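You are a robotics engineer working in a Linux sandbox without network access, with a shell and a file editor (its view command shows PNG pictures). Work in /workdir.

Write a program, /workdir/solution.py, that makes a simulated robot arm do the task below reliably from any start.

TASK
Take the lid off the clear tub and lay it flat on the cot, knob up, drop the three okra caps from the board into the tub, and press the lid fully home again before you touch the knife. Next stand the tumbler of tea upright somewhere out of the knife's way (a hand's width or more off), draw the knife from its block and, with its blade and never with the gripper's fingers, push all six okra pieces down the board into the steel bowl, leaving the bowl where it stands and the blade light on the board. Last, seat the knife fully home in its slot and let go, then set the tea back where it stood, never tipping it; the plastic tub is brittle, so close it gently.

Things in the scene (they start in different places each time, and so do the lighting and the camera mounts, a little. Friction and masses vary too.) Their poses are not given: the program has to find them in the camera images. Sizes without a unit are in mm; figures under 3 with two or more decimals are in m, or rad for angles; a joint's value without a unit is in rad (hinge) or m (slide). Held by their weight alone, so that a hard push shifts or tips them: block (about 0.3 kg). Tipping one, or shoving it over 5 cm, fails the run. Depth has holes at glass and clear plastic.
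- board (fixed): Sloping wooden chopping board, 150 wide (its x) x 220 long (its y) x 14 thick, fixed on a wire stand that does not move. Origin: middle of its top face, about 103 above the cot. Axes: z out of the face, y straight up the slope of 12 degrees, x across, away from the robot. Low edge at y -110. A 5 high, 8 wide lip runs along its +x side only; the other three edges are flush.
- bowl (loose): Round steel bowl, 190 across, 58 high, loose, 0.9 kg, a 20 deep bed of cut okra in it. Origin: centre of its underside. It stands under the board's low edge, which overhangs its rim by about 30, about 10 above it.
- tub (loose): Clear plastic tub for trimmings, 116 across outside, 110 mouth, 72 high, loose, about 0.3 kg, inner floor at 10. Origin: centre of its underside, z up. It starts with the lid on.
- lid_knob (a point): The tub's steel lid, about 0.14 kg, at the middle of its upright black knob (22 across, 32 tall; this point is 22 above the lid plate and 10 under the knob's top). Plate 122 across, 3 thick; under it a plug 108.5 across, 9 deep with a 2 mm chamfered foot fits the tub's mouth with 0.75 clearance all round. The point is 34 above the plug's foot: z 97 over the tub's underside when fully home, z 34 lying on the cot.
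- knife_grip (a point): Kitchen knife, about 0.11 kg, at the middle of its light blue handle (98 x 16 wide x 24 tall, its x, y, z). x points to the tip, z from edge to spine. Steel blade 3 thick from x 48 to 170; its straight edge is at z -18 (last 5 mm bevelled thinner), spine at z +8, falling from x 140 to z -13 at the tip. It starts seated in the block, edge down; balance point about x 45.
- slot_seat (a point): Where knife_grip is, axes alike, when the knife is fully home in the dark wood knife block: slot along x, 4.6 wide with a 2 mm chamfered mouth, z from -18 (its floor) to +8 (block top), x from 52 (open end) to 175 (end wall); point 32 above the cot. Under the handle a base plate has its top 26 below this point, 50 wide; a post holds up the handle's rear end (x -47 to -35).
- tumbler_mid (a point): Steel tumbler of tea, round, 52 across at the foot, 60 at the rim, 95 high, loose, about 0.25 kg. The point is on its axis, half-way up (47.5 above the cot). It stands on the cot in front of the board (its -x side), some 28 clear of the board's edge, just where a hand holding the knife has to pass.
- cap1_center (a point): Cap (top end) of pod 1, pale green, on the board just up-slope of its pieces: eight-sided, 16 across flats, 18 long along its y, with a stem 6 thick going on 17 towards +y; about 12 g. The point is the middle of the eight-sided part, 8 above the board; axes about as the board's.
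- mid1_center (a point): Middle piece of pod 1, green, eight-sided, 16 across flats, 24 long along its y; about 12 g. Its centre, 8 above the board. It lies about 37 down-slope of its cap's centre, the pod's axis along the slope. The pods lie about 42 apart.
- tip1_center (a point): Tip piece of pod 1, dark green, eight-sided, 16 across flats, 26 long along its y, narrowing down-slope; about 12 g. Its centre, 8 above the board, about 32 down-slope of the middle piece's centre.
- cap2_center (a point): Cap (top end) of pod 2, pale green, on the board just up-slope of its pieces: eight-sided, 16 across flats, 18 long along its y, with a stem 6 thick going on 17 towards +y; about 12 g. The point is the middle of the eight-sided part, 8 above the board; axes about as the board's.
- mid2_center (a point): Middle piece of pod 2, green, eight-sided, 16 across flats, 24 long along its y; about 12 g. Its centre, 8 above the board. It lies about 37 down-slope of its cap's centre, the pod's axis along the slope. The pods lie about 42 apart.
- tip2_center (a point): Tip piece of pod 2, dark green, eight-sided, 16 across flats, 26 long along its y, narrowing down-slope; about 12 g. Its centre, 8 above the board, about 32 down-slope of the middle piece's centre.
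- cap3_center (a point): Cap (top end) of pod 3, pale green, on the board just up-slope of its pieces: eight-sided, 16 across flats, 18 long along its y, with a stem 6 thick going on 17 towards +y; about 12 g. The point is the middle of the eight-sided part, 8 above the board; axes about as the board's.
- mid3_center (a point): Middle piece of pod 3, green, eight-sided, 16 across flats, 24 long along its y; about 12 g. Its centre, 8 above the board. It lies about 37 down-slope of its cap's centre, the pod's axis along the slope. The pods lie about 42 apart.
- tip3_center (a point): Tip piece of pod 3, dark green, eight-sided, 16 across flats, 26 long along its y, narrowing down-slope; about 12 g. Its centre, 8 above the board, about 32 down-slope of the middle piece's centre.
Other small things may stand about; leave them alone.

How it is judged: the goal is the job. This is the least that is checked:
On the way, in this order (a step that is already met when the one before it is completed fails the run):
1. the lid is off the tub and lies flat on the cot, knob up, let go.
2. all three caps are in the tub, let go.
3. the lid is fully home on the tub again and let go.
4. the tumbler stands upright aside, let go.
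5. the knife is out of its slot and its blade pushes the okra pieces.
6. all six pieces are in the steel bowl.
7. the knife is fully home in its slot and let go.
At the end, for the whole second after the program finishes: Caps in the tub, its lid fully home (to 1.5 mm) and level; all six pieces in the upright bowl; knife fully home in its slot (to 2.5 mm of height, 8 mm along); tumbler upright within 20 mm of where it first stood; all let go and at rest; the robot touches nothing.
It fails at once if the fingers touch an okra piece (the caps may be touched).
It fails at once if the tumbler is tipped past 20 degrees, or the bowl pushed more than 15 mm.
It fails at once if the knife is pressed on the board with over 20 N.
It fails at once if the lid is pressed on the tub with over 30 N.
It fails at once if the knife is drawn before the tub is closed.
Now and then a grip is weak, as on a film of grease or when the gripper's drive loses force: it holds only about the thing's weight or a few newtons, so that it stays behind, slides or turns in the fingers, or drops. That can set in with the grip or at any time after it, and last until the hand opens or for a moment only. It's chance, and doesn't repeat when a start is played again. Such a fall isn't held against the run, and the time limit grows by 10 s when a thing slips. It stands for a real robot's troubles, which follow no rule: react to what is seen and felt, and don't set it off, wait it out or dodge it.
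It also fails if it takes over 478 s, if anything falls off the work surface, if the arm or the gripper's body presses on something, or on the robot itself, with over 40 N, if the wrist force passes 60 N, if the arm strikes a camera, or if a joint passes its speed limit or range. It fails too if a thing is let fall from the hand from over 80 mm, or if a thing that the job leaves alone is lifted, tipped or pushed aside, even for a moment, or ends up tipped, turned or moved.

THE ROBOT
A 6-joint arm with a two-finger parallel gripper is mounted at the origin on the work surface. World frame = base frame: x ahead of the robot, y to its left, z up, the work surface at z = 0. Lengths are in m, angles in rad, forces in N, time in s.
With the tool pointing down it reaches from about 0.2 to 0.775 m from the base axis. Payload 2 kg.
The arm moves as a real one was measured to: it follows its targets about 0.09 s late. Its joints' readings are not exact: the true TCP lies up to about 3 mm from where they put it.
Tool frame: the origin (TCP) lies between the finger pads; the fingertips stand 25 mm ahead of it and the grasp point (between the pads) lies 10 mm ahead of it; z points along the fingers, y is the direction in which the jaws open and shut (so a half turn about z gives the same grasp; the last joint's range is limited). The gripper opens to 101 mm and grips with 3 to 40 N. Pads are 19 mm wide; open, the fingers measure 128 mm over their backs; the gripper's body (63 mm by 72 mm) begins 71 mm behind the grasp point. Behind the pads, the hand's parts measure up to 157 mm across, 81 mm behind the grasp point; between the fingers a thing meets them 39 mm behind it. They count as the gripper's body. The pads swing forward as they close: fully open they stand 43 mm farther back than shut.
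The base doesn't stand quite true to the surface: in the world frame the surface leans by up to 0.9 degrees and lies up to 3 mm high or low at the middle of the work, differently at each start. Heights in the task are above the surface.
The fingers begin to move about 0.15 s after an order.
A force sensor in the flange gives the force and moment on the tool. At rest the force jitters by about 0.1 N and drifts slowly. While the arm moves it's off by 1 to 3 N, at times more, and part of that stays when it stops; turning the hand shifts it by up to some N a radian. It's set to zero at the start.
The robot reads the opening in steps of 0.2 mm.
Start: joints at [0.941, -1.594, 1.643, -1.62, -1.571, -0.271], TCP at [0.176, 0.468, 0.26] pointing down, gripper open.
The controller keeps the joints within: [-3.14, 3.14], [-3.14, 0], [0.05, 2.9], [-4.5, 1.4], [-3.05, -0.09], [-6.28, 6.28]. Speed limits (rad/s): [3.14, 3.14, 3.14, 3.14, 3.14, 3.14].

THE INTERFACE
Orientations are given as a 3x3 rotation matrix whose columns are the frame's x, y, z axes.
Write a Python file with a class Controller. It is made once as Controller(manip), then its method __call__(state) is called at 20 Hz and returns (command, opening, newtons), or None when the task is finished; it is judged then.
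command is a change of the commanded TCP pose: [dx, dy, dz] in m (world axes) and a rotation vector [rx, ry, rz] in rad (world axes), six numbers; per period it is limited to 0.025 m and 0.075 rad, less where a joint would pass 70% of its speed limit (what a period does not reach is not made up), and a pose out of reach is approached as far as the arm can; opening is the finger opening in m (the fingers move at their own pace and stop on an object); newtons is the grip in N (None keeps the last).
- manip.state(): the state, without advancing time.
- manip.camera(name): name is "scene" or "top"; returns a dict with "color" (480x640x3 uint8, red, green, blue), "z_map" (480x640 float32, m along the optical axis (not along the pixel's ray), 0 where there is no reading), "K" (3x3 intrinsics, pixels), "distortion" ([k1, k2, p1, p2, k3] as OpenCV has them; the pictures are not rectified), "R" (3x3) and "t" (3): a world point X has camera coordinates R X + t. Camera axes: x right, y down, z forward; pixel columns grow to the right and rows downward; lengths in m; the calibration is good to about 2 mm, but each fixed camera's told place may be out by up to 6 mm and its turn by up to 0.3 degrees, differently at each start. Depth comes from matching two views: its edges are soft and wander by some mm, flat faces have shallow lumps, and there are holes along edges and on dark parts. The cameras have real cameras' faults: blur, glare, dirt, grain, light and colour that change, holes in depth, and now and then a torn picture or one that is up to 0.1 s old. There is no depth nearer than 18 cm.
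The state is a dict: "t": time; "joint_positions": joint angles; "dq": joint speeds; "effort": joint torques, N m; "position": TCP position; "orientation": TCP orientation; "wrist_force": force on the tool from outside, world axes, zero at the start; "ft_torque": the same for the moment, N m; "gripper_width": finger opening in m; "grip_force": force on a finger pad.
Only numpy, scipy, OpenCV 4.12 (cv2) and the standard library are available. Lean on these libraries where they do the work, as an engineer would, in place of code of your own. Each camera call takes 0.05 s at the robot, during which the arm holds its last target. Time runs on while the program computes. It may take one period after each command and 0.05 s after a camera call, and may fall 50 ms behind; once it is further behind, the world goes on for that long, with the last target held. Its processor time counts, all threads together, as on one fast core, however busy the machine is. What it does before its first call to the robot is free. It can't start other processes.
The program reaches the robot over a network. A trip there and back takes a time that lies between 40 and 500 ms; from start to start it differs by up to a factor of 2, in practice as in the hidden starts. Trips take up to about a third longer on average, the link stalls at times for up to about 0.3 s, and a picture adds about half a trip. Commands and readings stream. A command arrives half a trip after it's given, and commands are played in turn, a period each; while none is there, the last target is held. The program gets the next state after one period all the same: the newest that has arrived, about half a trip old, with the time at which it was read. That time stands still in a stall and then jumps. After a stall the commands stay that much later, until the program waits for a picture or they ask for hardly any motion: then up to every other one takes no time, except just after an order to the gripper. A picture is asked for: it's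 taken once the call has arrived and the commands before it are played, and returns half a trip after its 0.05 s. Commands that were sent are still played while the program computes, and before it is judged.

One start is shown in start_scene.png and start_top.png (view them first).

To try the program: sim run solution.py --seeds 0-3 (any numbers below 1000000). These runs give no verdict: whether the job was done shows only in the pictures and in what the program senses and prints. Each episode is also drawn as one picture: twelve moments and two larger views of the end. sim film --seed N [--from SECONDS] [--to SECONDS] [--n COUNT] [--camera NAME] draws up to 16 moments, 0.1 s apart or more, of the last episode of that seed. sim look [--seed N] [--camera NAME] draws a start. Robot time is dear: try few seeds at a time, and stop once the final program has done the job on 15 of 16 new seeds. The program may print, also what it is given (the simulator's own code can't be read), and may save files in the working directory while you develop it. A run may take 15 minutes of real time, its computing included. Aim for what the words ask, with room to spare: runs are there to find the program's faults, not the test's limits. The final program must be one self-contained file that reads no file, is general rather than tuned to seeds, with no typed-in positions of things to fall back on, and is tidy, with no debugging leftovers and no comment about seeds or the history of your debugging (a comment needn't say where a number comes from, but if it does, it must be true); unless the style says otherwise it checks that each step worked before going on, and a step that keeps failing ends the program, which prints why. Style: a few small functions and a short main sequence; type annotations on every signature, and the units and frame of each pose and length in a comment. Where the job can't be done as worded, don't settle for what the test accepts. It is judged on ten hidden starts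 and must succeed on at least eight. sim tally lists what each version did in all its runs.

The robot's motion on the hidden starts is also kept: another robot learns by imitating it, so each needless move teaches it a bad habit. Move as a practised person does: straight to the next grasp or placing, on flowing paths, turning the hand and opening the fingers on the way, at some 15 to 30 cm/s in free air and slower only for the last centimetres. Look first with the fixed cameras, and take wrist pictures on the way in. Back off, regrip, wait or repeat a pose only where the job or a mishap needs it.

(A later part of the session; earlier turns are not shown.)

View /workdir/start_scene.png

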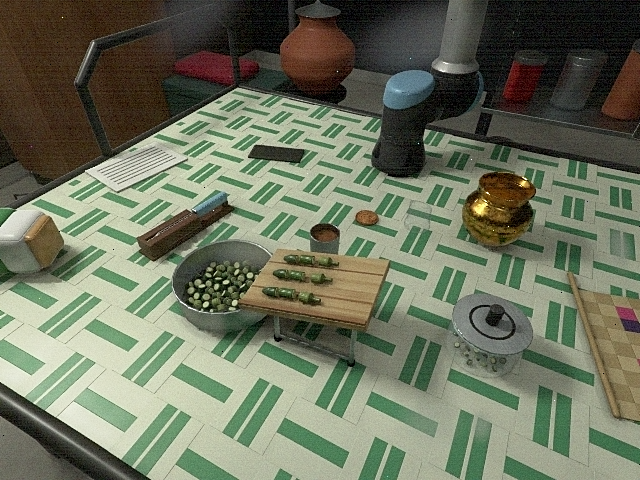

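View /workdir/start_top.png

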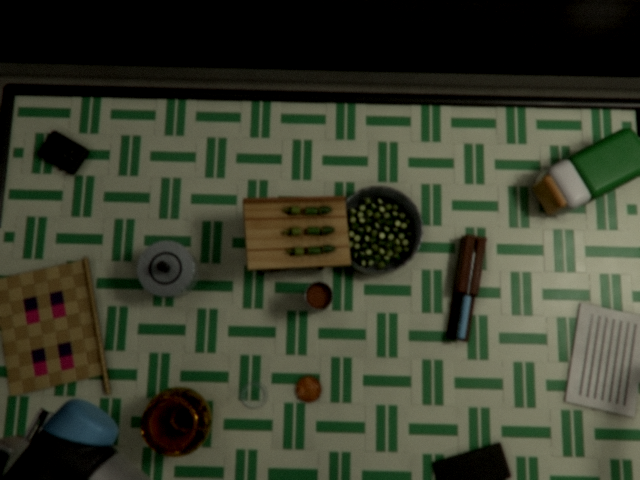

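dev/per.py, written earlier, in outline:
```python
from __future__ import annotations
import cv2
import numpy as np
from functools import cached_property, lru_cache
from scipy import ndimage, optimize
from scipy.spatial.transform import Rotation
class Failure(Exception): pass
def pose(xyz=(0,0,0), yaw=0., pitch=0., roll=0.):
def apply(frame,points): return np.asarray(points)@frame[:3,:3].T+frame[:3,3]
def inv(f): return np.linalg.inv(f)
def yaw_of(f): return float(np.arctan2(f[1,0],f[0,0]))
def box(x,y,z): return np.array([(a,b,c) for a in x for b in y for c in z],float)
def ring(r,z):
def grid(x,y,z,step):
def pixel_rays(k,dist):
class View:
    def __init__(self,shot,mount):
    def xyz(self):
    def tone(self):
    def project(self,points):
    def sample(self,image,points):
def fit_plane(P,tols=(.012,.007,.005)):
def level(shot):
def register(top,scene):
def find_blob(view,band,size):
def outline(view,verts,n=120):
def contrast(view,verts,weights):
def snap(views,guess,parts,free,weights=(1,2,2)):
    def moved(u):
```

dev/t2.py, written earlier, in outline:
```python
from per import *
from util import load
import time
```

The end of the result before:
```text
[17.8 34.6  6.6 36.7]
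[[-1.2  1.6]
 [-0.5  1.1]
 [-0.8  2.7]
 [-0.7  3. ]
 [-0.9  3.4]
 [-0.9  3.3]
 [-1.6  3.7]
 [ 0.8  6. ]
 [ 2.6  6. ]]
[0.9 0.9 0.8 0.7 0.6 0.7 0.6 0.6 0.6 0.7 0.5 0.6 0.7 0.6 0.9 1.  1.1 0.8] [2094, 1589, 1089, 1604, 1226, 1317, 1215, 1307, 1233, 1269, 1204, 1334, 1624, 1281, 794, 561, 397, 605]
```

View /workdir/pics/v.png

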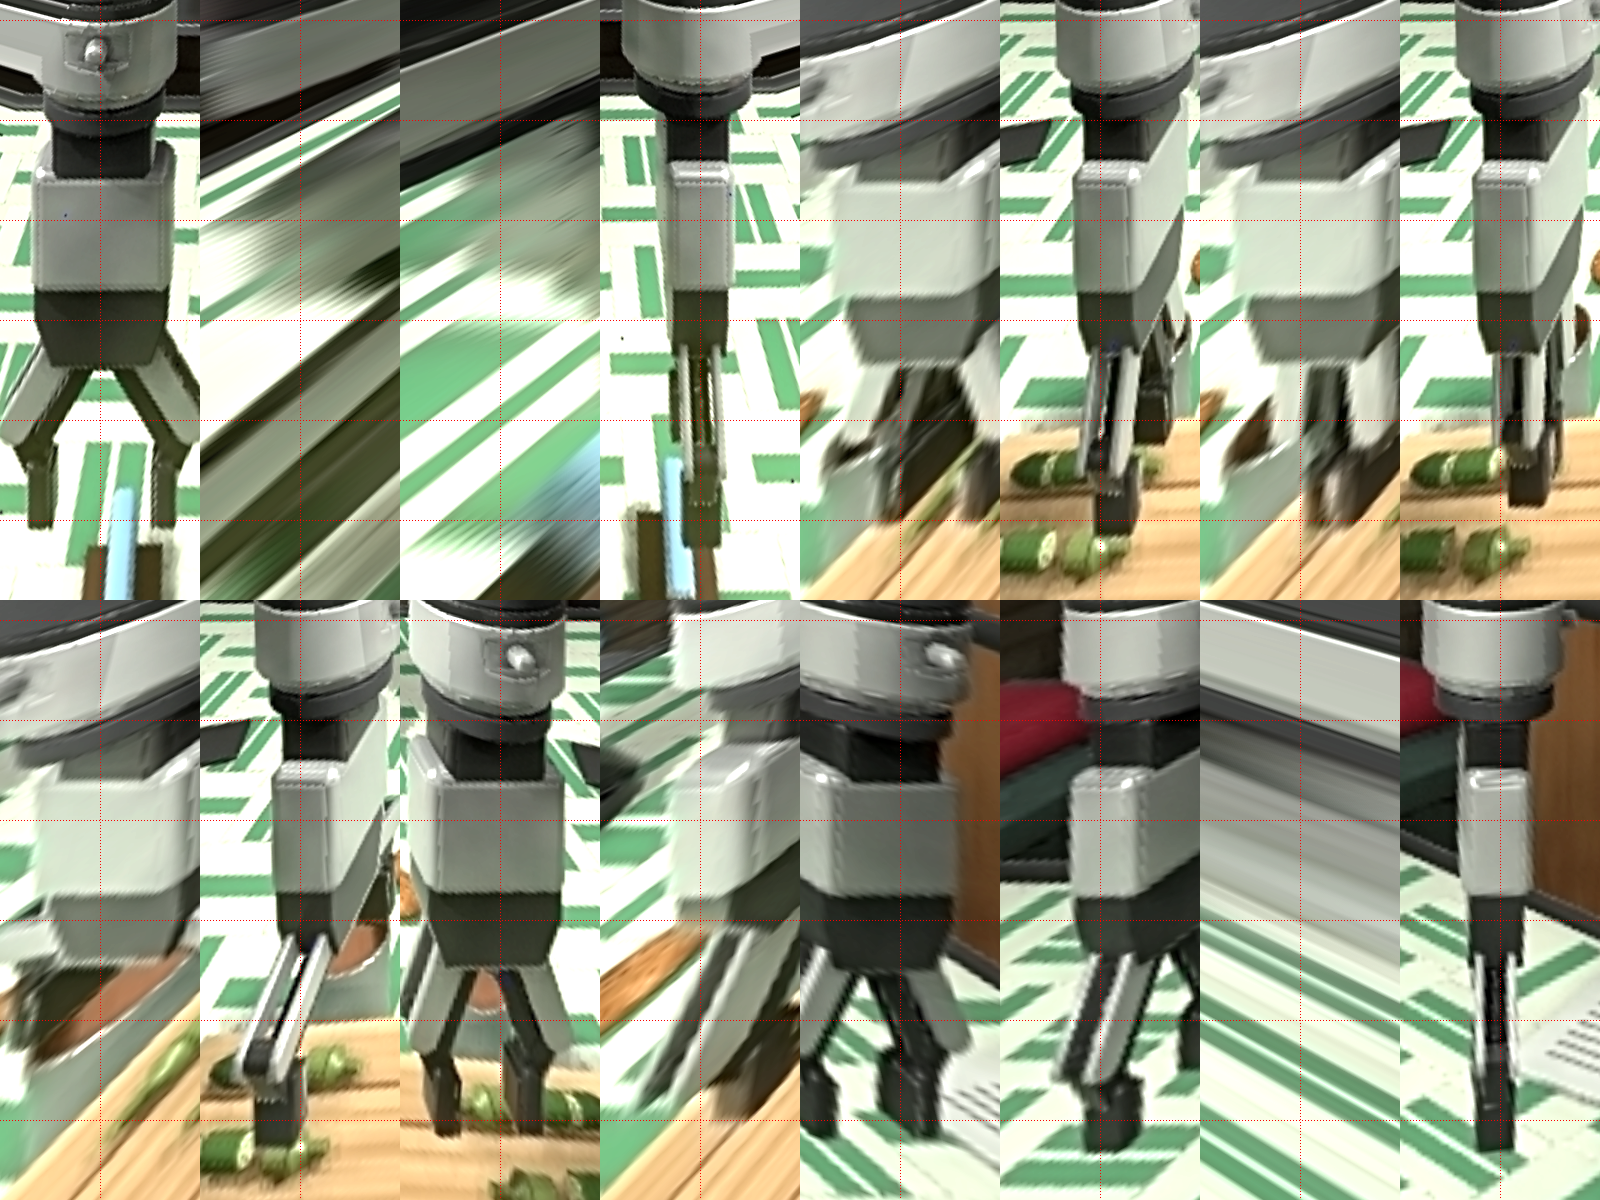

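```bash
cd /workdir/dev; cat > t4.py <<'E'
from per import *
from t2 import *
def prism(r,ys):
    a=np.radians(22.5+45*np.arange(8));r=r/np.cos(np.pi/8)
    return np.array([(r*np.cos(t),y,r*np.sin(t)) for t in a for y in ys])
CAP=[np.vstack([prism(.008,(-.009,.009)),prism(.003,(.015,))]),prism(.003,(.015,.026))]
tiles=[]
for i in range(12):
    d=load(i)
    ms=level(d['scene'][0]);mt=level(d['top'][0])
    sc=View(d['scene'][0],ms);M,cc=register(View(d['top'][0],mt),sc)
    tp=View(d['top'][0],mt@M)
    b=find_blob(tp,(.066,.16),(.22,.16,.105));a,c,_=fit_plane(b[2]);y=yaw_of(b[1]);y=y if np.cos(y)*a+np.sin(y)*c>0 else y+np.pi
    board=snap([sc],pose((*b[1][:2,3]-.005,.103),y-np.pi/2,0,SLOPE),BOARD,(0,1,3))[0]
    G=grid((-.066,.066),(-.104,.104),.008,.001)
    red=sc.sample(sc.tone,apply(board,G))[...,1]
    wood=np.median(red);green=np.percentile(red,4)
    mask=red<.55*wood+.45*green
    body=cv2.morphologyEx(ndimage.binary_fill_holes(ndimage.binary_closing(mask,iterations=1)).astype(np.uint8),cv2.MORPH_OPEN,cv2.getStructuringElement(cv2.MORPH_ELLIPSE,(13,13)))
    pods,n=ndimage.label(cv2.dilate(body,np.ones((1,25),np.uint8)))
    im=cv2.resize(sc.sample(sc.shot['color'],apply(board,G)),None,fx=3,fy=3,interpolation=cv2.INTER_CUBIC)
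    cv2.drawContours(im,cv2.findContours(cv2.resize(body,None,fx=3,fy=3),0,1)[0],-1,(255,255,255))
    o=[]
    for k in range(1,n+1):
        P=G[(pods==k)&(body>0)];c=P[P[:,1]>P[:,1].max()-.024].mean(0)
        g=board@pose(c)
        r=[apply(inv(board),snap([v],g,CAP[:1],(0,1),(0,3,0))[0][:3,3]) for v in(sc,tp)]
        o.append((c[:2]*1e3,(r[0]-c)[:2]*1e3,(r[1]-c)[:2]*1e3))
        for q,col in((c,(255,0,0)),(r[0],(0,0,255))): cv2.circle(im,(int((q[1]+.104)*3000+1),int((q[0]+.066)*3000+1)),3,col,-1)
    print(i,round(wood,2),round(green,2),*[a for x in o for a in x+('|',)])
    tiles.append(im)
cv2.imwrite('../pics/v.png',np.vstack([np.hstack(tiles[i:i+3]) for i in(0,3,6,9)])[...,::-1])
E
python3 t4.py
```

View /workdir/pics/v.png

```text
0 0.16 -0.14 [-39.6   9.6] [-0.2 -0.5] [ 0.3 -3.4] | [-1.3  7.1] [-0.1 -2. ] [ 1.1 -4. ] | [40.2  8.3] [-0.9 -1.9] [ 0.9 -3.6] |
1 0.15 -0.1 [-39.7   8.4] [-0.5  0.2] [ 0.6 -3.2] | [ 0.6 13.2] [-0.9 -0.8] [ 0.7 -3.8] | [44.4 10.3] [-1.5 -1.8] [ 0.1 -3.9] |
2 0.16 -0.17 [-40.5   4.8] [ 0.2 -1. ] [ 0.7 -2.4] | [-2.3  8.8] [-0.5 -1.6] [ 0.4 -2.6] | [42.9  6.8] [-0.4 -2.2] [-0.3 -2.8] |
3 0.13 -0.13 [-44.6   6.8] [3.  0.3] [ 0.4 -2.2] | [-3.5  9.5] [-1.  -1.8] [-0.2 -1.4] | [43.4  5.8] [-0.4 -0.5] [-1.  -1.9] |
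4 0.16 -0.16 [-40.1   6.6] [ 0.2 -1.4] [ 0.6 -4.4] | [ 2.7 10.5] [-0.6 -1.7] [ 0.8 -4.4] | [41.6  9.5] [-0.4 -2.3] [ 0.3 -4.2] |
5 0.15 -0.16 [-39.7  12.3] [-0.  -2.5] [-0.7 -3.9] | [-2.3  8.3] [-1.  -0.5] [-1.5 -3.1] | [40.6 10.7] [-0.8 -1.7] [-0.7 -3.4] |
6 0.2 -0.16 [-39.5  11.2] [ 0.3 -2.4] [ 0.6 -4. ] | [-1.5  8.1] [-0.1 -2.8] [-0.  -4.4] | [40.3 10.2] [ 0.3 -3.1] [-0.5 -4.4] |
7 0.19 -0.09 [-41.5   9. ] [ 0.6 -0.9] [-0.4 -4.4] | [-3.1  9.2] [-0.3 -1.3] [-0.1 -4.3] | [40.1 11.6] [-0.5 -0.7] [-0.4 -3.1] |
8 0.08 -0.08 [-44.4   8. ] [-4.1 -0.2] [ 1.  -2.1] | [-3.1  5.5] [-2.4  1.1] [ 0.2 -5.2] | [39.5  7.7] [-2.7 -0.3] [-1.2 -1.3] |
9 0.2 -0.14 [-41.5  11.6] [ 1.1 -1. ] [ 2.  -3.4] | [0.8 8.7] [ 0.4 -0.8] [ 1.8 -3.1] | [40.   6.7] [ 0.5 -1.3] [ 1.1 -3.5] |
10 0.16 -0.08 [-41.   12.9] [-0.5  1.3] [-0.7 -2.4] | [-2.5  8.3] [-1.9 -0.4] [-0.5 -2.9] | [38.1 11.5] [-1.9 -0.8] [-0.6 -2.8] |
11 0.17 -0.14 [-41.5   7.5] [0.8 0.6] [-0.5 -2.5] | [-2.2 11. ] [-0.9 -1.5] [-0.2 -3.6] | [38.9  5.5] [-0.6 -1. ] [-0.2 -2.5] |
```

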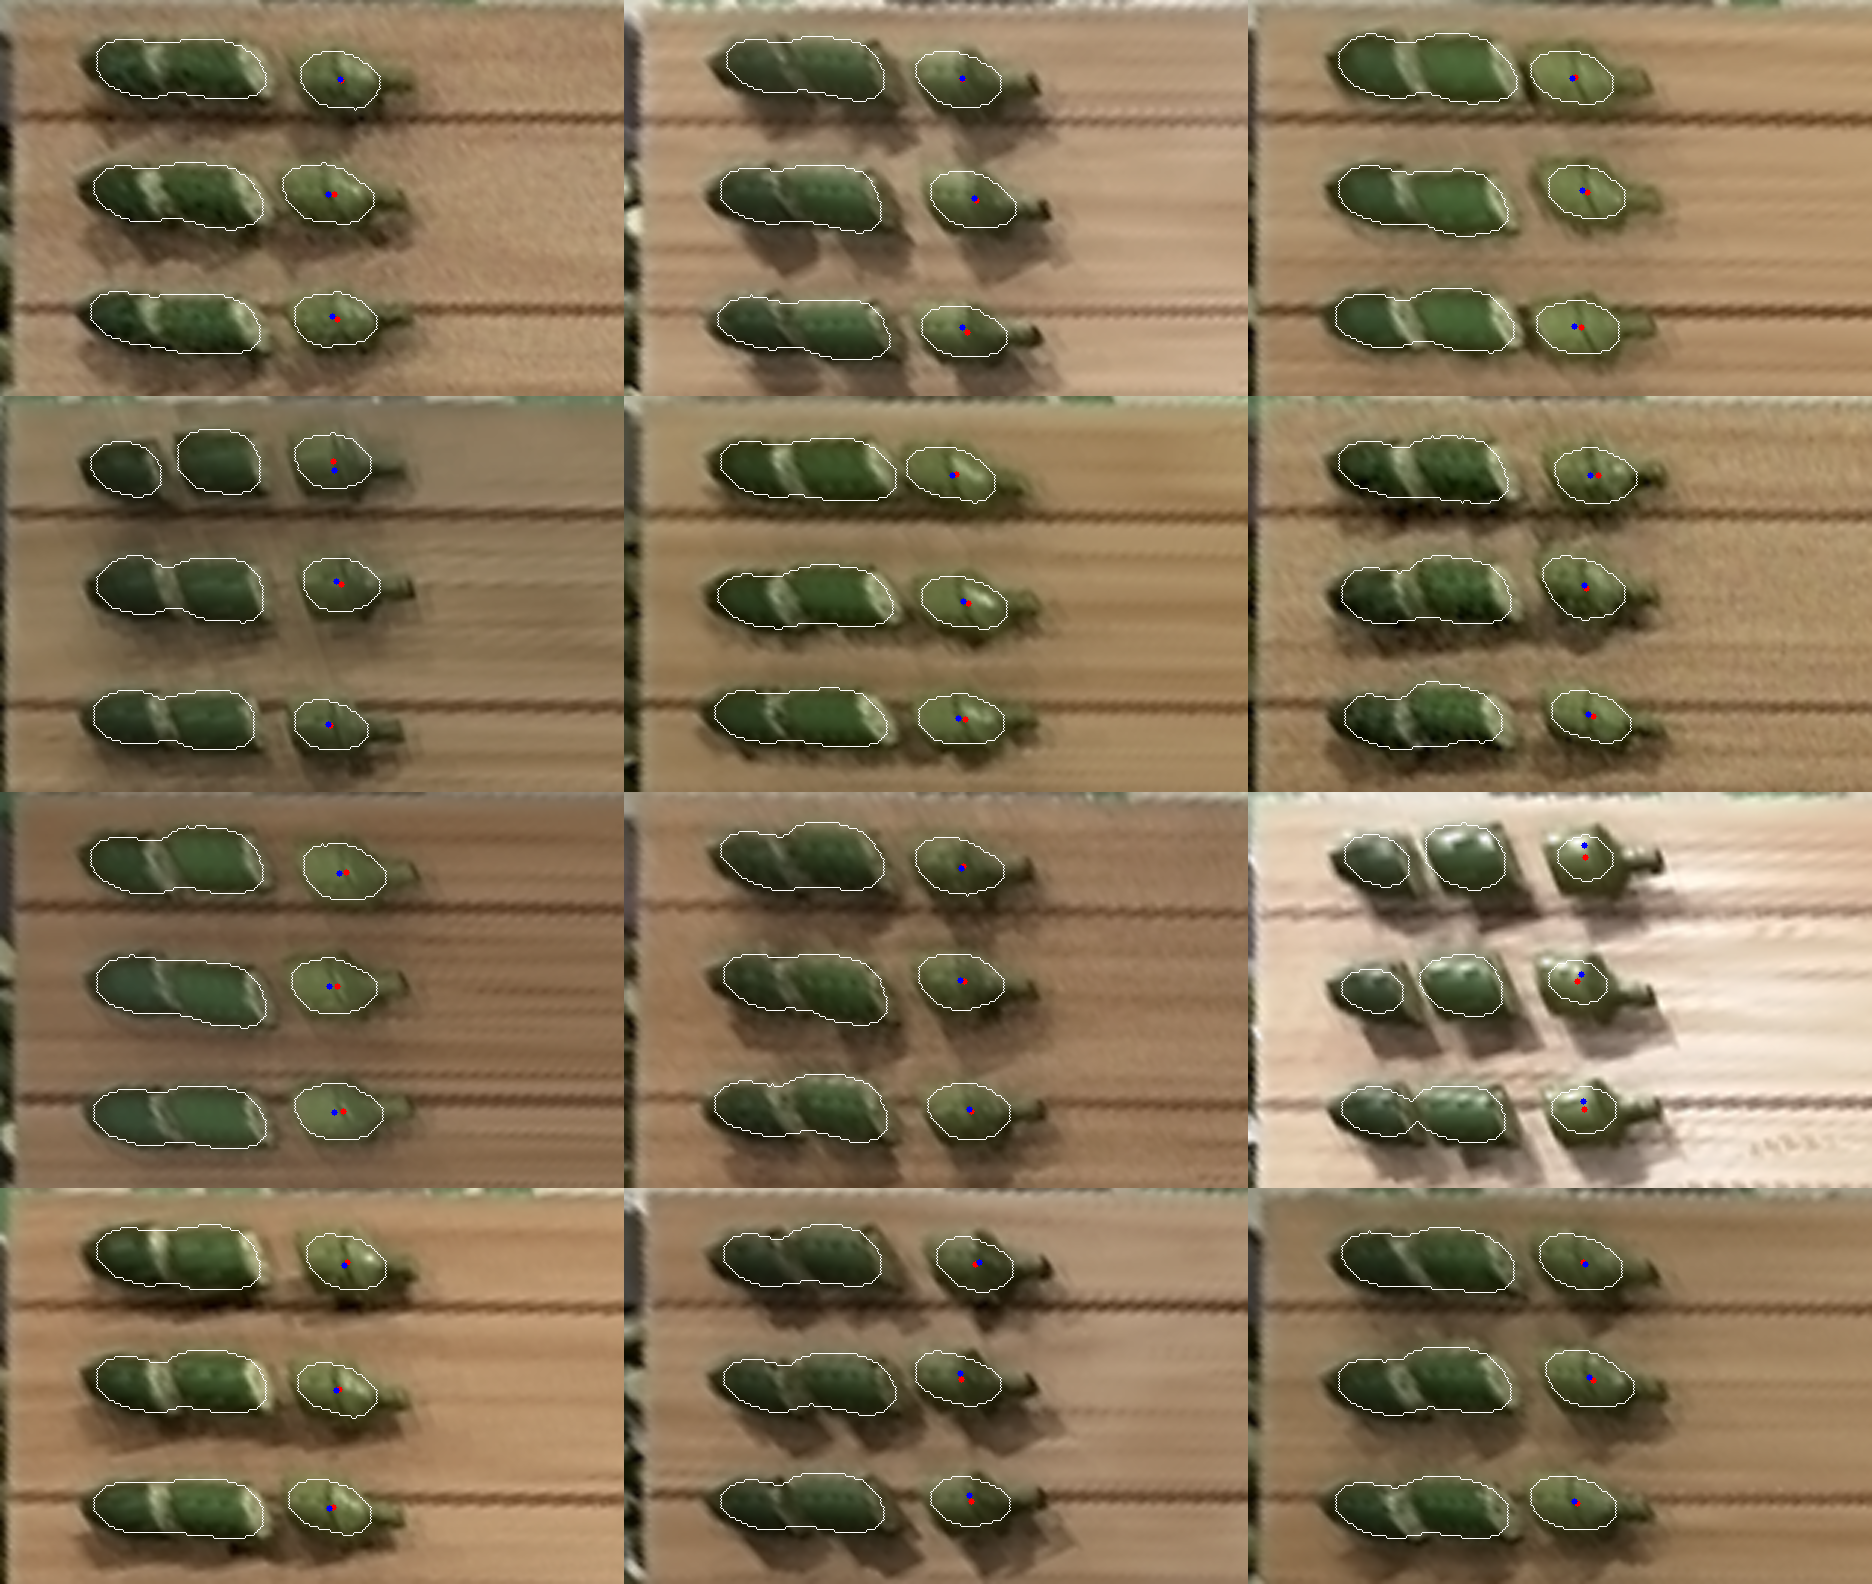

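```bash
cd /workdir/dev; cat > exp2_tail.py <<'E'

import pickle,os,time
def rbox(P,hx,hy,r):
    q=np.abs(P[:,:2])-(hx-r,hy-r)
    return np.linalg.norm(np.maximum(q,0),axis=1)+np.minimum(q.max(1),0)-r
def sight(v,H):
    P=apply(inv(H),v.xyz.reshape(-1,3))
    g=cv2.morphologyEx(v.shot['z_map'],cv2.MORPH_GRADIENT,np.ones((3,3))).ravel()
    P=P[(abs(P[:,0])<.06)&(abs(P[:,1])<.06)&(g<.02)]
    off=np.zeros(3)
    for it in range(2):
        z=P[:,2]-off[2];A=P[(z>-.168)&(z<-.120)];B=P[(z>-.25)&(z<-.226)]
        f=lambda u:np.r_[rbox(A[:,:2]-u,.0178,.0346,.0066),np.linalg.norm(B[:,:2]-u,axis=1)-.0367]
        r=optimize.least_squares(f,off[:2],loss='cauchy',f_scale=.003 if it==0 else .001,x_scale=.001);off[:2]=r.x
        e=apply(inv(H),v.eye)-off;zs=np.arange(-.132,-.096,.0005);ss=np.linspace(-1,1,15)
        a=np.stack(np.broadcast_arrays(np.sign(e[0])*.0178,ss[None]*.026,zs[:,None]),-1)
        b=np.stack(np.broadcast_arrays(ss[None]*.010,np.sign(e[1])*.0346,zs[:,None]),-1)
        prof=sum(w*v.sample(v.tone,apply(H,x+np.r_[off[:2],0]))[...,0].mean(1) for x,w in((a,e[0]**2),(b,e[1]**2)))
        off[2]=zs[np.argmin(ndimage.gaussian_filter1d(prof,2,order=1))]+.114
    return H[:3,:3]@off
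DOWN=pose(roll=np.pi)
BOARD=[box((-.075,.075),(-.11,.11),(-.014,0))]
LID=[ring(.031,-.022),ring(.035,-.022)]
class Controller:
    def __init__(s,m): s.m=m;s.g=None;s.log=[];s.w=.05;s.n=30;s.tag='';s.shots=[]
    def step(s,T):
        W=s.base@T;W0=s.base@s.T;s.T=T
        s.st=yield np.r_[W[:3,3]-W0[:3,3],Rotation.from_matrix(W[:3,:3]@W0[:3,:3].T).as_rotvec()],s.w,s.n
        s.log.append((s.st,T,s.w,s.n,s.tag))
    def go(s,T,v=.25,smooth=True):
        T0=s.T.copy();rv=Rotation.from_matrix(T[:3,:3]@T0[:3,:3].T).as_rotvec()
        n=int(max(np.linalg.norm((T-T0)[:3,3])/v*1.5,np.linalg.norm(rv)*1.3,.4)/.05)
        for i in range(1,n+1):
            u=i/n;f=u*u*(3-2*u);X=np.eye(4);X[:3,3]=(T0+(T-T0)*f)[:3,3];X[:3,:3]=Rotation.from_rotvec(rv*f).as_matrix()@T0[:3,:3]
            yield from s.step(X)
    def wait(s,n):
        for i in range(n): yield from s.step(s.T)
    def look(s):
        yield from s.wait(6)
        v=View(s.m.camera('scene'),s.base);s.shots.append((v.shot,s.T,s.w));o=sight(v,s.T);print('sight',s.T[:3,3].round(3),(o*1e3).round(1));return o
    def touch(s,lim=4):
        yield from s.wait(14)
        f0=s.st['wrist_force'][2]
        for i in range(160):
            yield from s.step(pose((0,0,-.0001))@s.T)
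            if s.st['wrist_force'][2]-f0>lim: break
        z=apply(inv(s.base),s.st['position'])[2]
        yield from s.wait(14)
        print('touch z',round(z*1e3,1),'cmd',round(s.T[2,3]*1e3,2),'meas',round(apply(inv(s.base),s.st['position'])[2]*1e3,2),'F',s.st['wrist_force'][2]-f0)
        return z
    def main(s):
        a,b=s.m.camera('scene'),s.m.camera('top');s.shots+=[a,b]
        s.base=level(a);mt=level(b);sc=View(a,s.base);tp=View(b,mt@register(View(b,mt),sc)[0])
        W=np.eye(4);W[:3,:3]=s.st['orientation'];W[:3,3]=s.st['position'];s.T=inv(s.base)@W
        b=find_blob(tp,(.066,.16),(.22,.16,.105));a,c,_=fit_plane(b[2]);y=yaw_of(b[1]);y=y if np.cos(y)*a+np.sin(y)*c>0 else y+np.pi
        board=snap([sc],pose((*b[1][:2,3]-.005,.103),y-np.pi/2,0,SLOPE),BOARD,(0,1,3))[0]
        lid=snap([sc,tp],pose((*find_blob(tp,(.06,.12),(.122,.115,.075))[1][:2,3],.097)),LID,(0,1))[0][:3,3]
        hand=lambda p,yaw=np.pi/2:pose(p,yaw)@DOWN
        yield from s.go(hand(lid+(0,0,.1)));yield from s.go(hand(lid+(0,0,.05)))
        o=yield from s.look()
        G=hand(lid-o+(0,0,.013))
        s.tag='grasp';yield from s.go(G,.08);s.w=0;yield from s.wait(24)
        s.tag='lift';yield from s.go(pose((0,0,.03))@G,.08);yield from s.look()
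        s.n=5;yield from s.wait(20)
        s.tag='press';yield from s.go(pose((0,0,.002))@G,.04);yield from s.wait(10)
        for i in range(20): yield from s.step(pose((0,0,-.0003))@s.T)
        yield from s.wait(20);s.w=.04;yield from s.wait(10);s.tag=''
        yield from s.go(hand(lid+(0,0,.1)));s.w=0.016;s.n=10
        p=apply(board,(0,.075,0))
        yield from s.go(hand(p+(0,0,.07),yaw_of(board)));o=yield from s.look()
        yield from s.go(hand(p-o+(0,0,.035),yaw_of(board)),.08);s.tag='touch'
        z=yield from s.touch();s.tag='';print('board: TCP above',round((z+o[2]-p[2])*1e3,1),' (edge adds 4.5)')
        yield from s.go(hand(p+(0,0,.08)));p=np.array([.33,-.15,0]);s.w=0
        yield from s.go(hand(p+(0,0,.19)));yield from s.go(hand(p+(0,0,.07)));o=yield from s.look()
        yield from s.go(hand(p-o+(0,0,.031)),.08);s.tag='touch2'
        z=yield from s.touch();print('cot: TCP above',round((z+o[2])*1e3,1));s.tag=''
        yield from s.go(hand(p+(0,0,.07)))
        name=f'/workdir/data/e2_{int(abs(lid[0])*1e4)}.pkl';print(name)
        pickle.dump(dict(log=s.log,shots=s.shots,base=s.base),open(name,'wb'))
    def __call__(s,st):
        try:
            if s.g is None: s.st=st;s.g=s.main();return next(s.g)
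            return s.g.send(st)
        except StopIteration: return None
E
cat per.py exp2_tail.py > exp2.py; cd ..; time sim run dev/exp2.py --seeds 0-2
```

```text
seed 0: ran (37.93 s, 0.05 s of it while the program computed)
  peaks (forces smoothed over 0.04 s; joint_speed as a share of its limit): {'wrist_N': 32.39, 'joint_speed': 0.37}
  printed:
    sight [0.501 0.343 0.147] [ 0.4 -1.5  3.5]
    sight [0.5   0.344 0.136] [ 0.4 -1.9  3. ]
    sight [0.623 0.117 0.189] [ 0.  -1.1  2.5]
    touch z 142.3 cmd 141.29 meas 142.11 F 9.486261786372896
    board: TCP above 26.2  (edge adds 4.5)
    sight [ 0.33 -0.15  0.07] [-0.2 -0.8  1. ]
    touch z 20.9 cmd 20.1 meas 20.72 F 29.398721338876033
    cot: TCP above 21.9
    /workdir/data/e2_5008.pkl
seed 1: ran (42.7 s)
  peaks (forces smoothed over 0.04 s; joint_speed as a share of its limit): {'wrist_N': 44.66, 'joint_speed': 0.36}
  printed:
    sight [ 0.543 -0.353  0.147] [ 6.4  3.1 -6. ]
    sight [ 0.537 -0.356  0.146] [ 6.1  2.6 -6.5]
    sight [0.6   0.16  0.189] [ 3.5  1.1 -4.5]
    touch z 148.4 cmd 147.19 meas 148.2 F 12.550594092337906
    board: TCP above 25.3  (edge adds 4.5)
    sight [ 0.33 -0.15  0.07] [ 6.7  1.2 -5. ]
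    touch z 27.5 cmd 26.5 meas 27.32 F 40.6290822965971
    cot: TCP above 22.5
    /workdir/data/e2_5432.pkl
seed 2: ran (44.43 s, 0.11 s of it while the program computed)
  peaks (forces smoothed over 0.04 s; joint_speed as a share of its limit): {'wrist_N': 51.58, 'joint_speed': 0.44}
  printed:
    sight [ 0.545 -0.315  0.147] [ 0.2  7.6 -1.5]
    sight [ 0.545 -0.323  0.142] [ 0.3  7.6 -2. ]
    sight [0.601 0.125 0.189] [-1.5  3.7 -0. ]
    touch z 143.0 cmd 141.69 meas 142.72 F 13.870429878150633
    board: TCP above 24.4  (edge adds 4.5)
    sight [ 0.33 -0.15  0.07] [ 1.9  4.8 -0. ]
    touch z 21.6 cmd 20.4 meas 21.35 F 46.83465170299719
    cot: TCP above 21.6
    /workdir/data/e2_5448.pkl
seed 0 drawn, picture: /workdir/pics/film_16_0.png
seed 1 drawn, picture: /workdir/pics/film_16_1.png
seed 2 drawn, picture: /workdir/pics/film_16_2.png
3 run

real	2m46.227s
user	0m0.071s
sys	0m0.031s
```

```bash
cd /workdir/dev; cat > v6.py <<'E'
from per import *
import pickle,sys
np.set_printoptions(precision=2,suppress=True,linewidth=200)
d=pickle.load(open(f'../data/e2_{sys.argv[1]}.pkl','rb'))
for i,(st,T,w,n,tag) in enumerate(d['log']):
    if tag in sys.argv[2:] and i%2==0:
        print(tag,round(st['t'],2),round(T[2,3]*1e3,1),apply(inv(d['base']),st['position'])*1e3,w,n,round(st['gripper_width']*1e3,1),round(st['grip_force'],1),st['wrist_force'],st['ft_torque'])
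E
python3 v6.py 5008 grasp lift press;python3 v6.py 5448 grasp lift press
```

```text
grasp 4.12 146.5 [500.82 342.57 147.01] 0.05 30 50.1 0.0 [-3.54  0.03  0.03] [-0.    0.12  0.02]
grasp 4.21 142.8 [500.82 342.57 147.  ] 0.05 30 50.1 0.0 [-3.68  0.11 -0.01] [-0.02  0.1   0.01]
grasp 4.31 136.5 [500.82 342.57 147.  ] 0.05 30 50.1 0.0 [-3.48  0.22 -0.27] [-0.01  0.11  0.02]
grasp 4.42 128.8 [500.86 342.59 146.77] 0.05 30 50.1 0.0 [-3.73  0.6   0.35] [-0.01  0.12  0.01]
grasp 4.52 120.8 [500.87 342.71 144.37] 0.05 30 50.1 0.0 [-3.58  0.04  0.37] [-0.04  0.11  0.01]
grasp 4.61 113.6 [500.81 342.87 139.92] 0.05 30 50.1 0.0 [-3.78  0.6   0.62] [-0.02  0.13  0.01]
grasp 4.71 108.5 [500.75 343.13 133.16] 0.05 30 50.1 0.0 [-3.61 -0.47  1.09] [-0.02  0.11  0.01]
grasp 4.82 106.5 [500.61 343.44 124.58] 0.05 30 50.1 0.0 [-3.24 -0.07 -0.24] [-0.02  0.1   0.01]
grasp 4.91 106.5 [500.48 343.68 117.54] 0 30 50.1 0.0 [-2.66 -0.08  0.06] [-0.02  0.12  0.  ]
grasp 5.01 106.5 [500.38 343.89 111.22] 0 30 50.1 0.0 [-3.   -0.23 -0.16] [-0.01  0.11  0.01]
grasp 5.11 106.5 [500.32 344.03 107.45] 0 30 50.1 0.0 [-4.32 -0.05 -0.32] [-0.01  0.13  0.01]
grasp 5.22 106.5 [500.33 344.08 106.49] 0 30 50.1 0.0 [-3.77 -0.36  0.71] [-0.04  0.13  0.01]
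grasp 5.31 106.5 [500.38 344.1  106.49] 0 30 41.8 0.0 [-3.77 -0.16  0.07] [-0.02  0.12  0.01]
grasp 5.41 106.5 [500.39 344.11 106.51] 0 30 29.2 0.0 [-3.83  0.1   0.37] [-0.02  0.13 -0.  ]
grasp 5.51 106.5 [500.61 344.15 106.86] 0 30 20.4 26.6 [-3.64 -0.33  3.62] [-0.12  0.07  0.02]
grasp 5.61 106.5 [500.61 344.14 106.84] 0 30 20.4 26.6 [-3.38 -0.21  3.6 ] [-0.14  0.08  0.02]
grasp 5.71 106.5 [500.61 344.14 106.85] 0 30 20.4 26.6 [-3.41 -0.37  3.52] [-0.14  0.06  0.01]
grasp 5.81 106.5 [500.62 344.14 106.86] 0 30 20.4 26.6 [-3.4   0.14  3.26] [-0.13  0.06  0.02]
grasp 5.92 106.5 [500.61 344.14 106.84] 0 30 20.4 26.6 [-3.26 -0.18  3.39] [-0.12  0.05  0.03]
grasp 6.01 106.5 [500.61 344.14 106.85] 0 30 20.4 26.6 [-3.68 -0.21  3.46] [-0.11  0.06  0.01]
lift 6.11 109.1 [500.61 344.14 106.85] 0 30 20.4 26.6 [-3.56 -0.48  3.69] [-0.12  0.04  0.02]
lift 6.21 115.5 [500.62 344.14 106.86] 0 30 20.4 26.6 [-3.59 -0.32  3.29] [-0.13  0.04  0.02]
lift 6.31 123.5 [500.61 344.14 106.85] 0 30 20.4 26.6 [-3.65 -0.3   3.19] [-0.11  0.05  0.02]
lift 6.41 131.0 [500.37 344.02 107.45] 0 30 20.4 26.5 [-2.62  0.05 -2.21] [-0.02 -0.22  0.01]
lift 6.52 135.8 [500.32 343.98 112.23] 0 30 20.4 26.5 [-3.71 -0.48 -2.74] [-0.   -0.17  0.02]
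lift 6.61 136.5 [500.27 344.04 118.86] 0 30 20.4 26.5 [-3.85  0.18 -2.14] [-0.03  0.11  0.01]
lift 6.71 136.5 [500.34 344.08 126.76] 0 30 20.4 26.5 [-2.53  0.42 -1.  ] [-0.   0.1 -0. ]
lift 6.81 136.5 [500.4  344.11 133.17] 0 30 20.4 26.5 [-3.42 -0.42 -1.54] [-0.01  0.12  0.02]
lift 7.37 136.5 [500.3  344.07 136.36] 0 5 20.4 26.5 [-3.81  0.63 -1.64] [-0.    0.12  0.  ]
lift 7.47 136.5 [500.31 344.07 136.37] 0 5 20.4 26.5 [-3.64  0.14 -1.43] [-0.02  0.12  0.01]
lift 7.58 136.5 [500.31 344.07 136.37] 0 5 20.4 26.5 [-3.66  0.52 -1.43] [-0.    0.12  0.01]
lift 7.67 136.5 [500.31 344.08 136.37] 0 5 21.6 6.4 [-3.48  0.55 -1.9 ] [-0.    0.09 -0.  ]
lift 7.77 136.5 [500.31 344.06 136.36] 0 5 21.6 6.4 [-3.41  0.4  -1.52] [-0.01  0.11  0.01]
lift 7.87 136.5 [500.32 344.07 136.37] 0 5 21.6 6.4 [-3.57  0.43 -1.57] [-0.01  0.11 -0.  ]
lift 7.97 136.5 [500.31 344.07 136.37] 0 5 21.6 6.4 [-3.59  0.44 -1.64] [-0.02  0.1   0.  ]
lift 8.07 136.5 [500.3  344.07 136.36] 0 5 21.6 6.4 [-3.57  0.48 -1.47] [-0.01  0.09  0.02]
lift 8.18 136.5 [500.31 344.08 136.37] 0 5 21.6 6.4 [-3.31  0.64 -1.51] [ 0.    0.11 -0.  ]
lift 8.27 136.5 [500.3  344.07 136.35] 0 5 21.6 6.4 [-3.55  0.81 -1.5 ] [-0.01  0.12  0.01]
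press 8.37 136.3 [500.3  344.07 136.37] 0 5 21.6 6.4 [-3.47  0.45 -1.71] [0.   0.1  0.01]
press 8.47 134.8 [500.31 344.07 136.37] 0 5 21.6 6.4 [-3.65  0.52 -1.39] [-0.    0.1   0.01]
press 8.57 132.1 [500.31 344.07 136.37] 0 5 21.6 6.4 [-3.41  0.63 -1.48] [-0.01  0.1   0.  ]
press 8.67 128.6 [500.32 344.08 136.32] 0 5 21.6 6.4 [-3.62  0.19 -1.59] [-0.    0.11 -0.  ]
press 8.77 124.6 [500.34 344.1  135.57] 0 5 21.6 6.4 [-2.84  0.35 -1.65] [-0.01  0.1   0.01]
press 8.88 120.4 [500.33 344.1  133.32] 0 5 21.6 6.4 [-3.68  0.19 -1.9 ] [-0.01  0.12 -0.01]
press 8.97 116.4 [500.32 344.1  130.19] 0 5 21.6 6.4 [-3.44 -1.04 -0.47] [-0.04  0.1   0.02]
press 9.07 112.9 [500.31 344.08 126.71] 0 5 21.6 6.4 [-4.16 -0.6  -0.96] [-0.04  0.12  0.02]
press 9.18 110.2 [500.32 344.08 122.27] 0 5 21.6 6.4 [-3.43  0.2  -0.69] [-0.01  0.11  0.01]
press 9.27 108.7 [500.31 344.07 118.49] 0 5 21.6 6.4 [-2.9   0.32 -0.52] [-0.    0.12 -0.  ]
press 9.37 108.5 [500.33 344.08 114.72] 0 5 21.6 6.4 [-2.96  0.38 -1.56] [-0.    0.1   0.02]
press 9.47 108.5 [500.6  344.15 111.83] 0 5 21.6 8.0 [-1.06 -0.08  3.08] [ 0.11 -0.45  0.03]
press 9.57 108.5 [500.43 344.1  109.53] 0 5 21.6 5.6 [-2.49  0.26 -0.66] [ 0.08 -0.21 -0.01]
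press 9.67 108.5 [500.41 344.1  108.56] 0 5 21.6 5.6 [-3.03 -0.14 -0.52] [ 0.08 -0.22  0.01]
press 9.77 108.5 [500.42 344.1  108.45] 0 5 21.6 5.6 [-3.13  0.04 -0.47] [ 0.07 -0.17 -0.  ]
press 9.87 108.2 [500.42 344.1  108.45] 0 5 21.6 5.6 [-2.9  -0.13 -0.93] [ 0.06 -0.15  0.01]
press 9.97 107.6 [500.42 344.1  108.46] 0 5 21.6 5.6 [-3.05 -0.24 -0.96] [ 0.07 -0.16  0.01]
press 10.07 107.0 [500.43 344.1  108.47] 0 5 21.6 5.6 [-2.83 -0.37 -0.42] [ 0.05 -0.15  0.01]
press 10.18 106.4 [500.44 344.1  108.37] 0 5 21.6 5.6 [-2.71 -0.15 -0.58] [ 0.04 -0.13  0.01]
press 10.27 105.8 [500.43 344.11 107.9 ] 0 5 21.6 5.6 [-2.92 -0.04 -1.  ] [ 0.03 -0.15  0.01]
press 10.37 105.2 [500.38 344.06 107.29] 0 5 21.6 5.6 [-3.91 -0.76  0.08] [-0.12  0.1   0.01]
press 10.47 104.6 [500.36 344.09 106.74] 0 5 21.6 6.0 [-4.4  -0.09  3.51] [-0.19  0.5   0.04]
press 10.57 104.0 [500.43 344.14 106.54] 0 5 21.6 6.4 [-6.65 -1.46  8.07] [-0.43  1.13  0.02]
press 10.68 103.4 [500.46 344.22 106.07] 0 5 21.6 6.5 [-6.6  -0.87  8.95] [-0.31  1.2   0.02]
press 10.77 102.8 [500.45 344.27 105.55] 0 5 21.6 6.7 [-7.15 -0.38  9.23] [-0.2   1.22  0.02]
press 10.88 102.5 [500.45 344.32 104.94] 0 5 21.6 6.8 [-7.06 -0.18  9.36] [-0.12  1.24  0.02]
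press 10.97 102.5 [500.46 344.34 104.4 ] 0 5 21.6 7.0 [-6.89  0.19  9.07] [-0.08  1.25  0.03]
press 11.07 102.5 [500.46 344.35 103.82] 0 5 21.6 7.0 [-6.84  0.17  8.85] [-0.07  1.25  0.03]
press 11.17 102.5 [500.45 344.37 103.29] 0 5 21.6 7.0 [-7.55  0.04  8.74] [-0.01  1.21  0.01]
press 11.28 102.5 [500.46 344.36 103.19] 0 5 21.6 7.0 [-7.66 -0.11  8.84] [-0.05  1.28  0.02]
press 11.37 102.5 [500.46 344.36 103.19] 0 5 21.6 7.0 [-7.61 -0.1   8.99] [-0.05  1.29  0.04]
press 11.47 102.5 [500.46 344.37 103.19] 0 5 21.6 7.0 [-7.61 -0.06  8.78] [-0.05  1.28  0.02]
press 11.57 102.5 [500.46 344.36 103.19] 0 5 21.6 7.0 [-7.31 -0.02  8.97] [-0.05  1.26  0.02]
press 11.67 102.5 [500.45 344.35 103.19] 0 5 21.6 7.0 [-7.57 -0.38  8.98] [-0.05  1.28  0.03]
press 11.77 102.5 [500.45 344.37 103.2 ] 0 5 21.6 7.0 [-7.35 -0.25  8.79] [-0.05  1.28  0.03]
press 11.88 102.5 [500.46 344.36 103.19] 0.04 5 21.6 7.0 [-7.43 -0.29  8.81] [-0.05  1.28  0.03]
press 11.97 102.5 [500.45 344.37 103.18] 0.04 5 21.6 7.0 [-7.25 -0.48  8.73] [-0.04  1.28  0.02]
press 12.07 102.5 [500.45 344.37 103.19] 0.04 5 21.6 7.0 [-7.02 -0.46  8.92] [-0.05  1.27  0.04]
press 12.17 102.5 [500.46 344.37 103.2 ] 0.04 5 21.6 7.0 [-7.39 -0.14  8.87] [-0.07  1.28  0.03]
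press 12.27 102.5 [500.47 344.31 103.1 ] 0.04 5 23.6 0.0 [-4.07  0.01 -0.39] [-0.02  0.09  0.02]
grasp 8.02 146.4 [ 544.9  -315.33  147.  ] 0.05 30 50.1 0.0 [-0.2   0.19  0.1 ] [-0.03  0.01  0.01]
grasp 8.12 142.2 [ 544.89 -315.33  147.  ] 0.05 30 50.1 0.0 [0.26 0.51 0.19] [-0.04 -0.01  0.01]
grasp 8.22 135.3 [ 544.89 -315.32  147.  ] 0.05 30 50.1 0.0 [-0.    0.27  0.07] [-0.04  0.    0.02]
grasp 8.32 127.2 [ 544.89 -315.32  147.  ] 0.05 30 50.1 0.0 [0.07 0.49 0.05] [-0.03 -0.01  0.  ]
grasp 8.43 119.5 [ 544.9  -315.33  147.  ] 0.05 30 50.1 0.0 [0.12 0.3  0.36] [-0.04 -0.01 -0.  ]
grasp 8.53 113.8 [ 544.9  -315.46  146.67] 0.05 30 50.1 0.0 [0.33 0.24 0.14] [-0.02  0.01 -0.01]
grasp 8.62 111.5 [ 544.96 -316.07  144.01] 0.05 30 50.1 0.0 [0.22 0.12 0.4 ] [-0.02 -0.    0.01]
grasp 8.72 111.5 [ 544.9  -317.27  138.18] 0 30 50.1 0.0 [ 1.72  0.33 -1.3 ] [-0.04  0.01  0.01]
grasp 8.82 111.5 [ 544.86 -318.81  131.05] 0 30 50.1 0.0 [0.16 0.14 0.42] [-0.03 -0.    0.03]
grasp 8.92 111.5 [ 544.76 -320.32  123.77] 0 30 50.1 0.0 [ 0.1   0.38 -0.3 ] [-0.04  0.    0.  ]
grasp 9.03 111.5 [ 544.67 -321.86  116.37] 0 30 50.1 0.0 [-0.54 -0.4  -0.41] [-0.02  0.    0.01]
grasp 9.12 111.5 [ 544.6  -322.69  112.35] 0 30 50.1 0.0 [ 0.71 -0.35 -0.44] [-0.04  0.   -0.02]
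grasp 9.22 111.5 [ 544.63 -322.9   111.46] 0 30 50.1 0.0 [ 0.25  0.1  -0.31] [-0.03 -0.    0.  ]
grasp 9.32 111.5 [ 544.69 -322.95  111.48] 0 30 40.8 0.0 [ 0.53 -0.16 -0.21] [-0.04 -0.01 -0.01]
grasp 9.43 111.5 [ 544.7  -322.95  111.49] 0 30 27.9 0.0 [0.12 0.   0.02] [-0.02  0.01 -0.  ]
grasp 9.52 111.5 [ 544.82 -323.02  111.81] 0 30 20.4 26.8 [-0.33  0.56  3.61] [0.15 0.03 0.02]
grasp 9.62 111.5 [ 544.82 -323.02  111.8 ] 0 30 20.4 26.7 [-0.58  0.31  3.53] [0.17 0.06 0.01]
grasp 9.72 111.5 [ 544.82 -323.01  111.81] 0 30 20.4 26.7 [-0.41  0.36  2.9 ] [ 0.18  0.07 -0.  ]
grasp 9.82 111.5 [ 544.82 -323.01  111.81] 0 30 20.4 26.7 [-0.23  0.57  3.36] [ 0.19  0.08 -0.01]
lift 9.93 114.1 [ 544.82 -323.01  111.81] 0 30 20.4 26.7 [-0.36  0.55  3.3 ] [0.17 0.08 0.01]
lift 10.03 120.5 [ 544.82 -323.01  111.8 ] 0 30 20.4 26.7 [-0.39  0.86  3.36] [ 0.18  0.07 -0.  ]
lift 10.12 128.5 [ 544.82 -323.01  111.8 ] 0 30 20.4 26.7 [-0.36  0.37  3.54] [ 0.16  0.07 -0.02]
lift 10.22 136.0 [ 544.82 -323.01  111.8 ] 0 30 20.4 26.7 [-0.23  0.54  3.03] [0.17 0.06 0.01]
lift 10.32 140.8 [ 544.83 -323.    111.81] 0 30 20.4 26.7 [-0.12  0.34  2.7 ] [0.12 0.02 0.  ]
lift 10.43 141.5 [ 544.58 -322.84  112.59] 0 30 20.4 26.4 [-0.03  0.09 -2.11] [-0.03  0.02 -0.  ]
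lift 10.53 141.5 [ 544.54 -322.82  117.16] 0 30 20.4 26.4 [ 0.34  0.87 -2.34] [-0.05  0.01  0.  ]
lift 10.62 141.5 [ 544.59 -322.87  124.51] 0 30 20.4 26.4 [ 0.79  0.8  -2.33] [-0.03  0.02  0.  ]
lift 11.47 141.5 [ 544.63 -322.9   141.33] 0 5 20.4 26.4 [ 0.33 -0.28 -1.7 ] [-0.04  0.   -0.  ]
lift 11.57 141.5 [ 544.63 -322.9   141.34] 0 5 20.4 26.4 [ 0.75 -0.11 -1.73] [-0.03  0.    0.  ]
lift 11.68 141.5 [ 544.63 -322.9   141.34] 0 5 20.4 26.4 [ 0.28 -0.09 -1.57] [-0.04  0.    0.  ]
lift 11.78 141.5 [ 544.63 -322.89  141.34] 0 5 20.4 26.4 [ 0.54  0.37 -1.76] [-0.03  0.01  0.01]
lift 11.88 141.5 [ 544.63 -322.89  141.35] 0 5 20.4 26.4 [ 0.84  0.22 -1.7 ] [-0.04  0.01 -0.01]
lift 11.97 141.5 [ 544.63 -322.89  141.34] 0 5 21.4 6.5 [ 0.97  0.05 -1.57] [-0.04 -0.    0.  ]
lift 12.07 141.5 [ 544.63 -322.89  141.34] 0 5 21.4 6.5 [ 0.59 -0.06 -1.83] [-0.03  0.01  0.01]
lift 12.18 141.5 [ 544.63 -322.9   141.35] 0 5 21.4 6.5 [ 0.71  0.34 -1.64] [-0.04  0.01 -0.01]
lift 12.28 141.5 [ 544.63 -322.89  141.33] 0 5 21.4 6.5 [ 0.47  0.   -1.62] [-0.04 -0.   -0.01]
lift 12.38 141.5 [ 544.63 -322.9   141.34] 0 5 21.4 6.5 [ 0.71  0.28 -1.77] [-0.04  0.02  0.01]
press 12.47 141.3 [ 544.63 -322.9   141.34] 0 5 21.4 6.5 [ 0.45  0.15 -1.7 ] [-0.03  0.02  0.  ]
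press 12.57 139.8 [ 544.63 -322.9   141.34] 0 5 21.4 6.5 [ 0.8   0.12 -1.61] [-0.03  0.02  0.  ]
press 12.68 137.1 [ 544.63 -322.9   141.33] 0 5 21.4 6.5 [ 0.67  0.18 -1.68] [-0.04  0.   -0.  ]
press 12.78 133.6 [ 544.63 -322.9   141.35] 0 5 21.4 6.5 [ 0.72  0.26 -1.8 ] [-0.03  0.01  0.  ]
press 12.88 129.6 [ 544.63 -322.89  141.34] 0 5 21.4 6.5 [ 0.63 -0.05 -1.77] [-0.02  0.01  0.01]
press 12.97 125.4 [ 544.63 -322.9   141.27] 0 5 21.4 6.5 [ 0.34  0.2  -1.49] [-0.04  0.    0.01]
press 13.07 121.4 [ 544.66 -322.92  140.42] 0 5 21.4 6.5 [ 0.84  0.   -1.15] [-0.02  0.01  0.01]
press 13.18 117.9 [ 544.67 -322.92  138.3 ] 0 5 21.4 6.5 [ 0.16  0.24 -1.06] [-0.03 -0.01  0.01]
press 13.28 115.2 [ 544.67 -322.9   135.17] 0 5 21.4 6.5 [ 0.56  1.62 -0.82] [-0.04 -0.01  0.01]
press 13.38 113.7 [ 544.63 -322.89  131.36] 0 5 21.4 6.5 [ 0.81  0.2  -1.64] [-0.04  0.    0.  ]
press 13.47 113.5 [ 544.64 -322.89  127.24] 0 5 21.4 6.5 [ 0.6   0.61 -1.35] [-0.03 -0.01  0.02]
press 13.57 113.5 [ 544.62 -322.9   123.13] 0 5 21.4 6.5 [ 0.19  0.3  -1.84] [-0.04 -0.01  0.01]
press 13.68 113.5 [ 544.64 -322.9   119.39] 0 5 21.4 6.5 [ 1.02  0.32 -1.41] [-0.02  0.   -0.  ]
press 13.78 113.5 [ 544.6  -322.88  116.26] 0 5 21.4 6.5 [ 0.93  0.75 -1.24] [-0.04  0.01  0.02]
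press 13.88 113.5 [ 544.59 -322.86  114.18] 0 5 21.4 6.5 [ 0.3   0.51 -1.66] [-0.04 -0.01  0.  ]
press 13.97 113.2 [ 544.6  -322.86  113.4 ] 0 5 21.4 6.5 [ 0.47  0.54 -1.66] [-0.03  0.    0.  ]
press 14.07 112.6 [ 544.62 -322.88  113.33] 0 5 21.4 6.5 [ 0.4   0.5  -1.34] [-0.04  0.01  0.02]
press 14.18 112.0 [ 544.62 -322.89  113.34] 0 5 21.4 6.5 [ 0.27  0.7  -1.41] [-0.03  0.02  0.  ]
press 14.27 111.4 [ 544.62 -322.89  113.34] 0 5 21.4 6.5 [ 0.27  0.8  -1.42] [-0.02 -0.01  0.  ]
press 14.38 110.8 [ 544.62 -322.89  113.33] 0 5 21.4 6.5 [ 0.33  0.46 -1.39] [-0.05  0.    0.01]
press 14.47 110.2 [ 544.63 -322.91  113.25] 0 5 21.4 6.5 [ 0.51  0.45 -1.49] [-0.03  0.    0.01]
press 14.57 109.6 [ 544.64 -322.9   112.79] 0 5 21.4 6.5 [ 0.4   0.91 -1.2 ] [-0.04  0.    0.01]
press 14.68 109.0 [ 544.63 -322.9   112.12] 0 5 21.4 6.5 [ 0.57  0.93 -1.49] [-0.03  0.02  0.01]
press 14.78 108.4 [ 544.65 -322.93  111.73] 0 5 21.4 7.0 [-1.85  2.25  4.94] [0.52 0.68 0.02]
press 14.88 107.8 [ 544.67 -322.95  111.56] 0 5 21.6 6.8 [-3.86  3.66  9.69] [0.99 1.38 0.01]
press 14.97 107.5 [ 544.67 -323.07  111.14] 0 5 21.6 6.9 [-3.94  2.27  9.54] [0.64 1.35 0.03]
press 15.07 107.5 [ 544.67 -323.18  110.62] 0 5 21.6 6.9 [-4.09  2.36  9.79] [0.43 1.36 0.03]
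press 15.18 107.5 [ 544.67 -323.25  110.06] 0 5 21.6 6.9 [-4.61  1.97  9.56] [0.3  1.36 0.04]
press 15.28 107.5 [ 544.66 -323.31  109.47] 0 5 21.6 6.9 [-4.25  1.16  9.65] [0.19 1.36 0.03]
press 15.38 107.5 [ 544.65 -323.34  108.88] 0 5 21.6 6.9 [-3.96  1.54  9.98] [0.12 1.35 0.04]
press 15.47 107.5 [ 544.65 -323.37  108.39] 0 5 21.6 6.9 [-3.99  0.86 10.69] [0.06 1.29 0.04]
press 15.57 107.5 [ 544.66 -323.37  108.35] 0 5 21.6 6.8 [-4.16  1.48 10.89] [0.15 1.4  0.04]
press 15.67 107.5 [ 544.66 -323.37  108.34] 0 5 21.6 6.8 [-3.7  1.5 11.1] [0.14 1.41 0.03]
press 15.78 107.5 [ 544.66 -323.38  108.34] 0 5 21.6 6.8 [-3.87  1.39 10.64] [0.14 1.41 0.04]
press 15.87 107.5 [ 544.66 -323.37  108.34] 0 5 21.6 6.8 [-4.19  1.78 10.97] [0.13 1.41 0.03]
press 15.97 107.5 [ 544.66 -323.37  108.34] 0.04 5 21.6 6.8 [-3.82  1.11 10.74] [0.13 1.41 0.04]
press 16.07 107.5 [ 544.66 -323.38  108.34] 0.04 5 21.6 6.8 [-4.06  1.51 11.08] [0.14 1.41 0.05]
press 16.18 107.5 [ 544.66 -323.37  108.34] 0.04 5 21.6 6.8 [-4.16  1.48 10.99] [0.15 1.4  0.04]
press 16.27 107.5 [ 544.66 -323.37  108.34] 0.04 5 21.6 6.8 [-4.28  0.96 11.01] [0.14 1.39 0.04]
press 16.38 107.5 [ 544.66 -323.37  108.34] 0.04 5 21.6 6.8 [-3.84  1.21 10.38] [0.14 1.41 0.03]
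```

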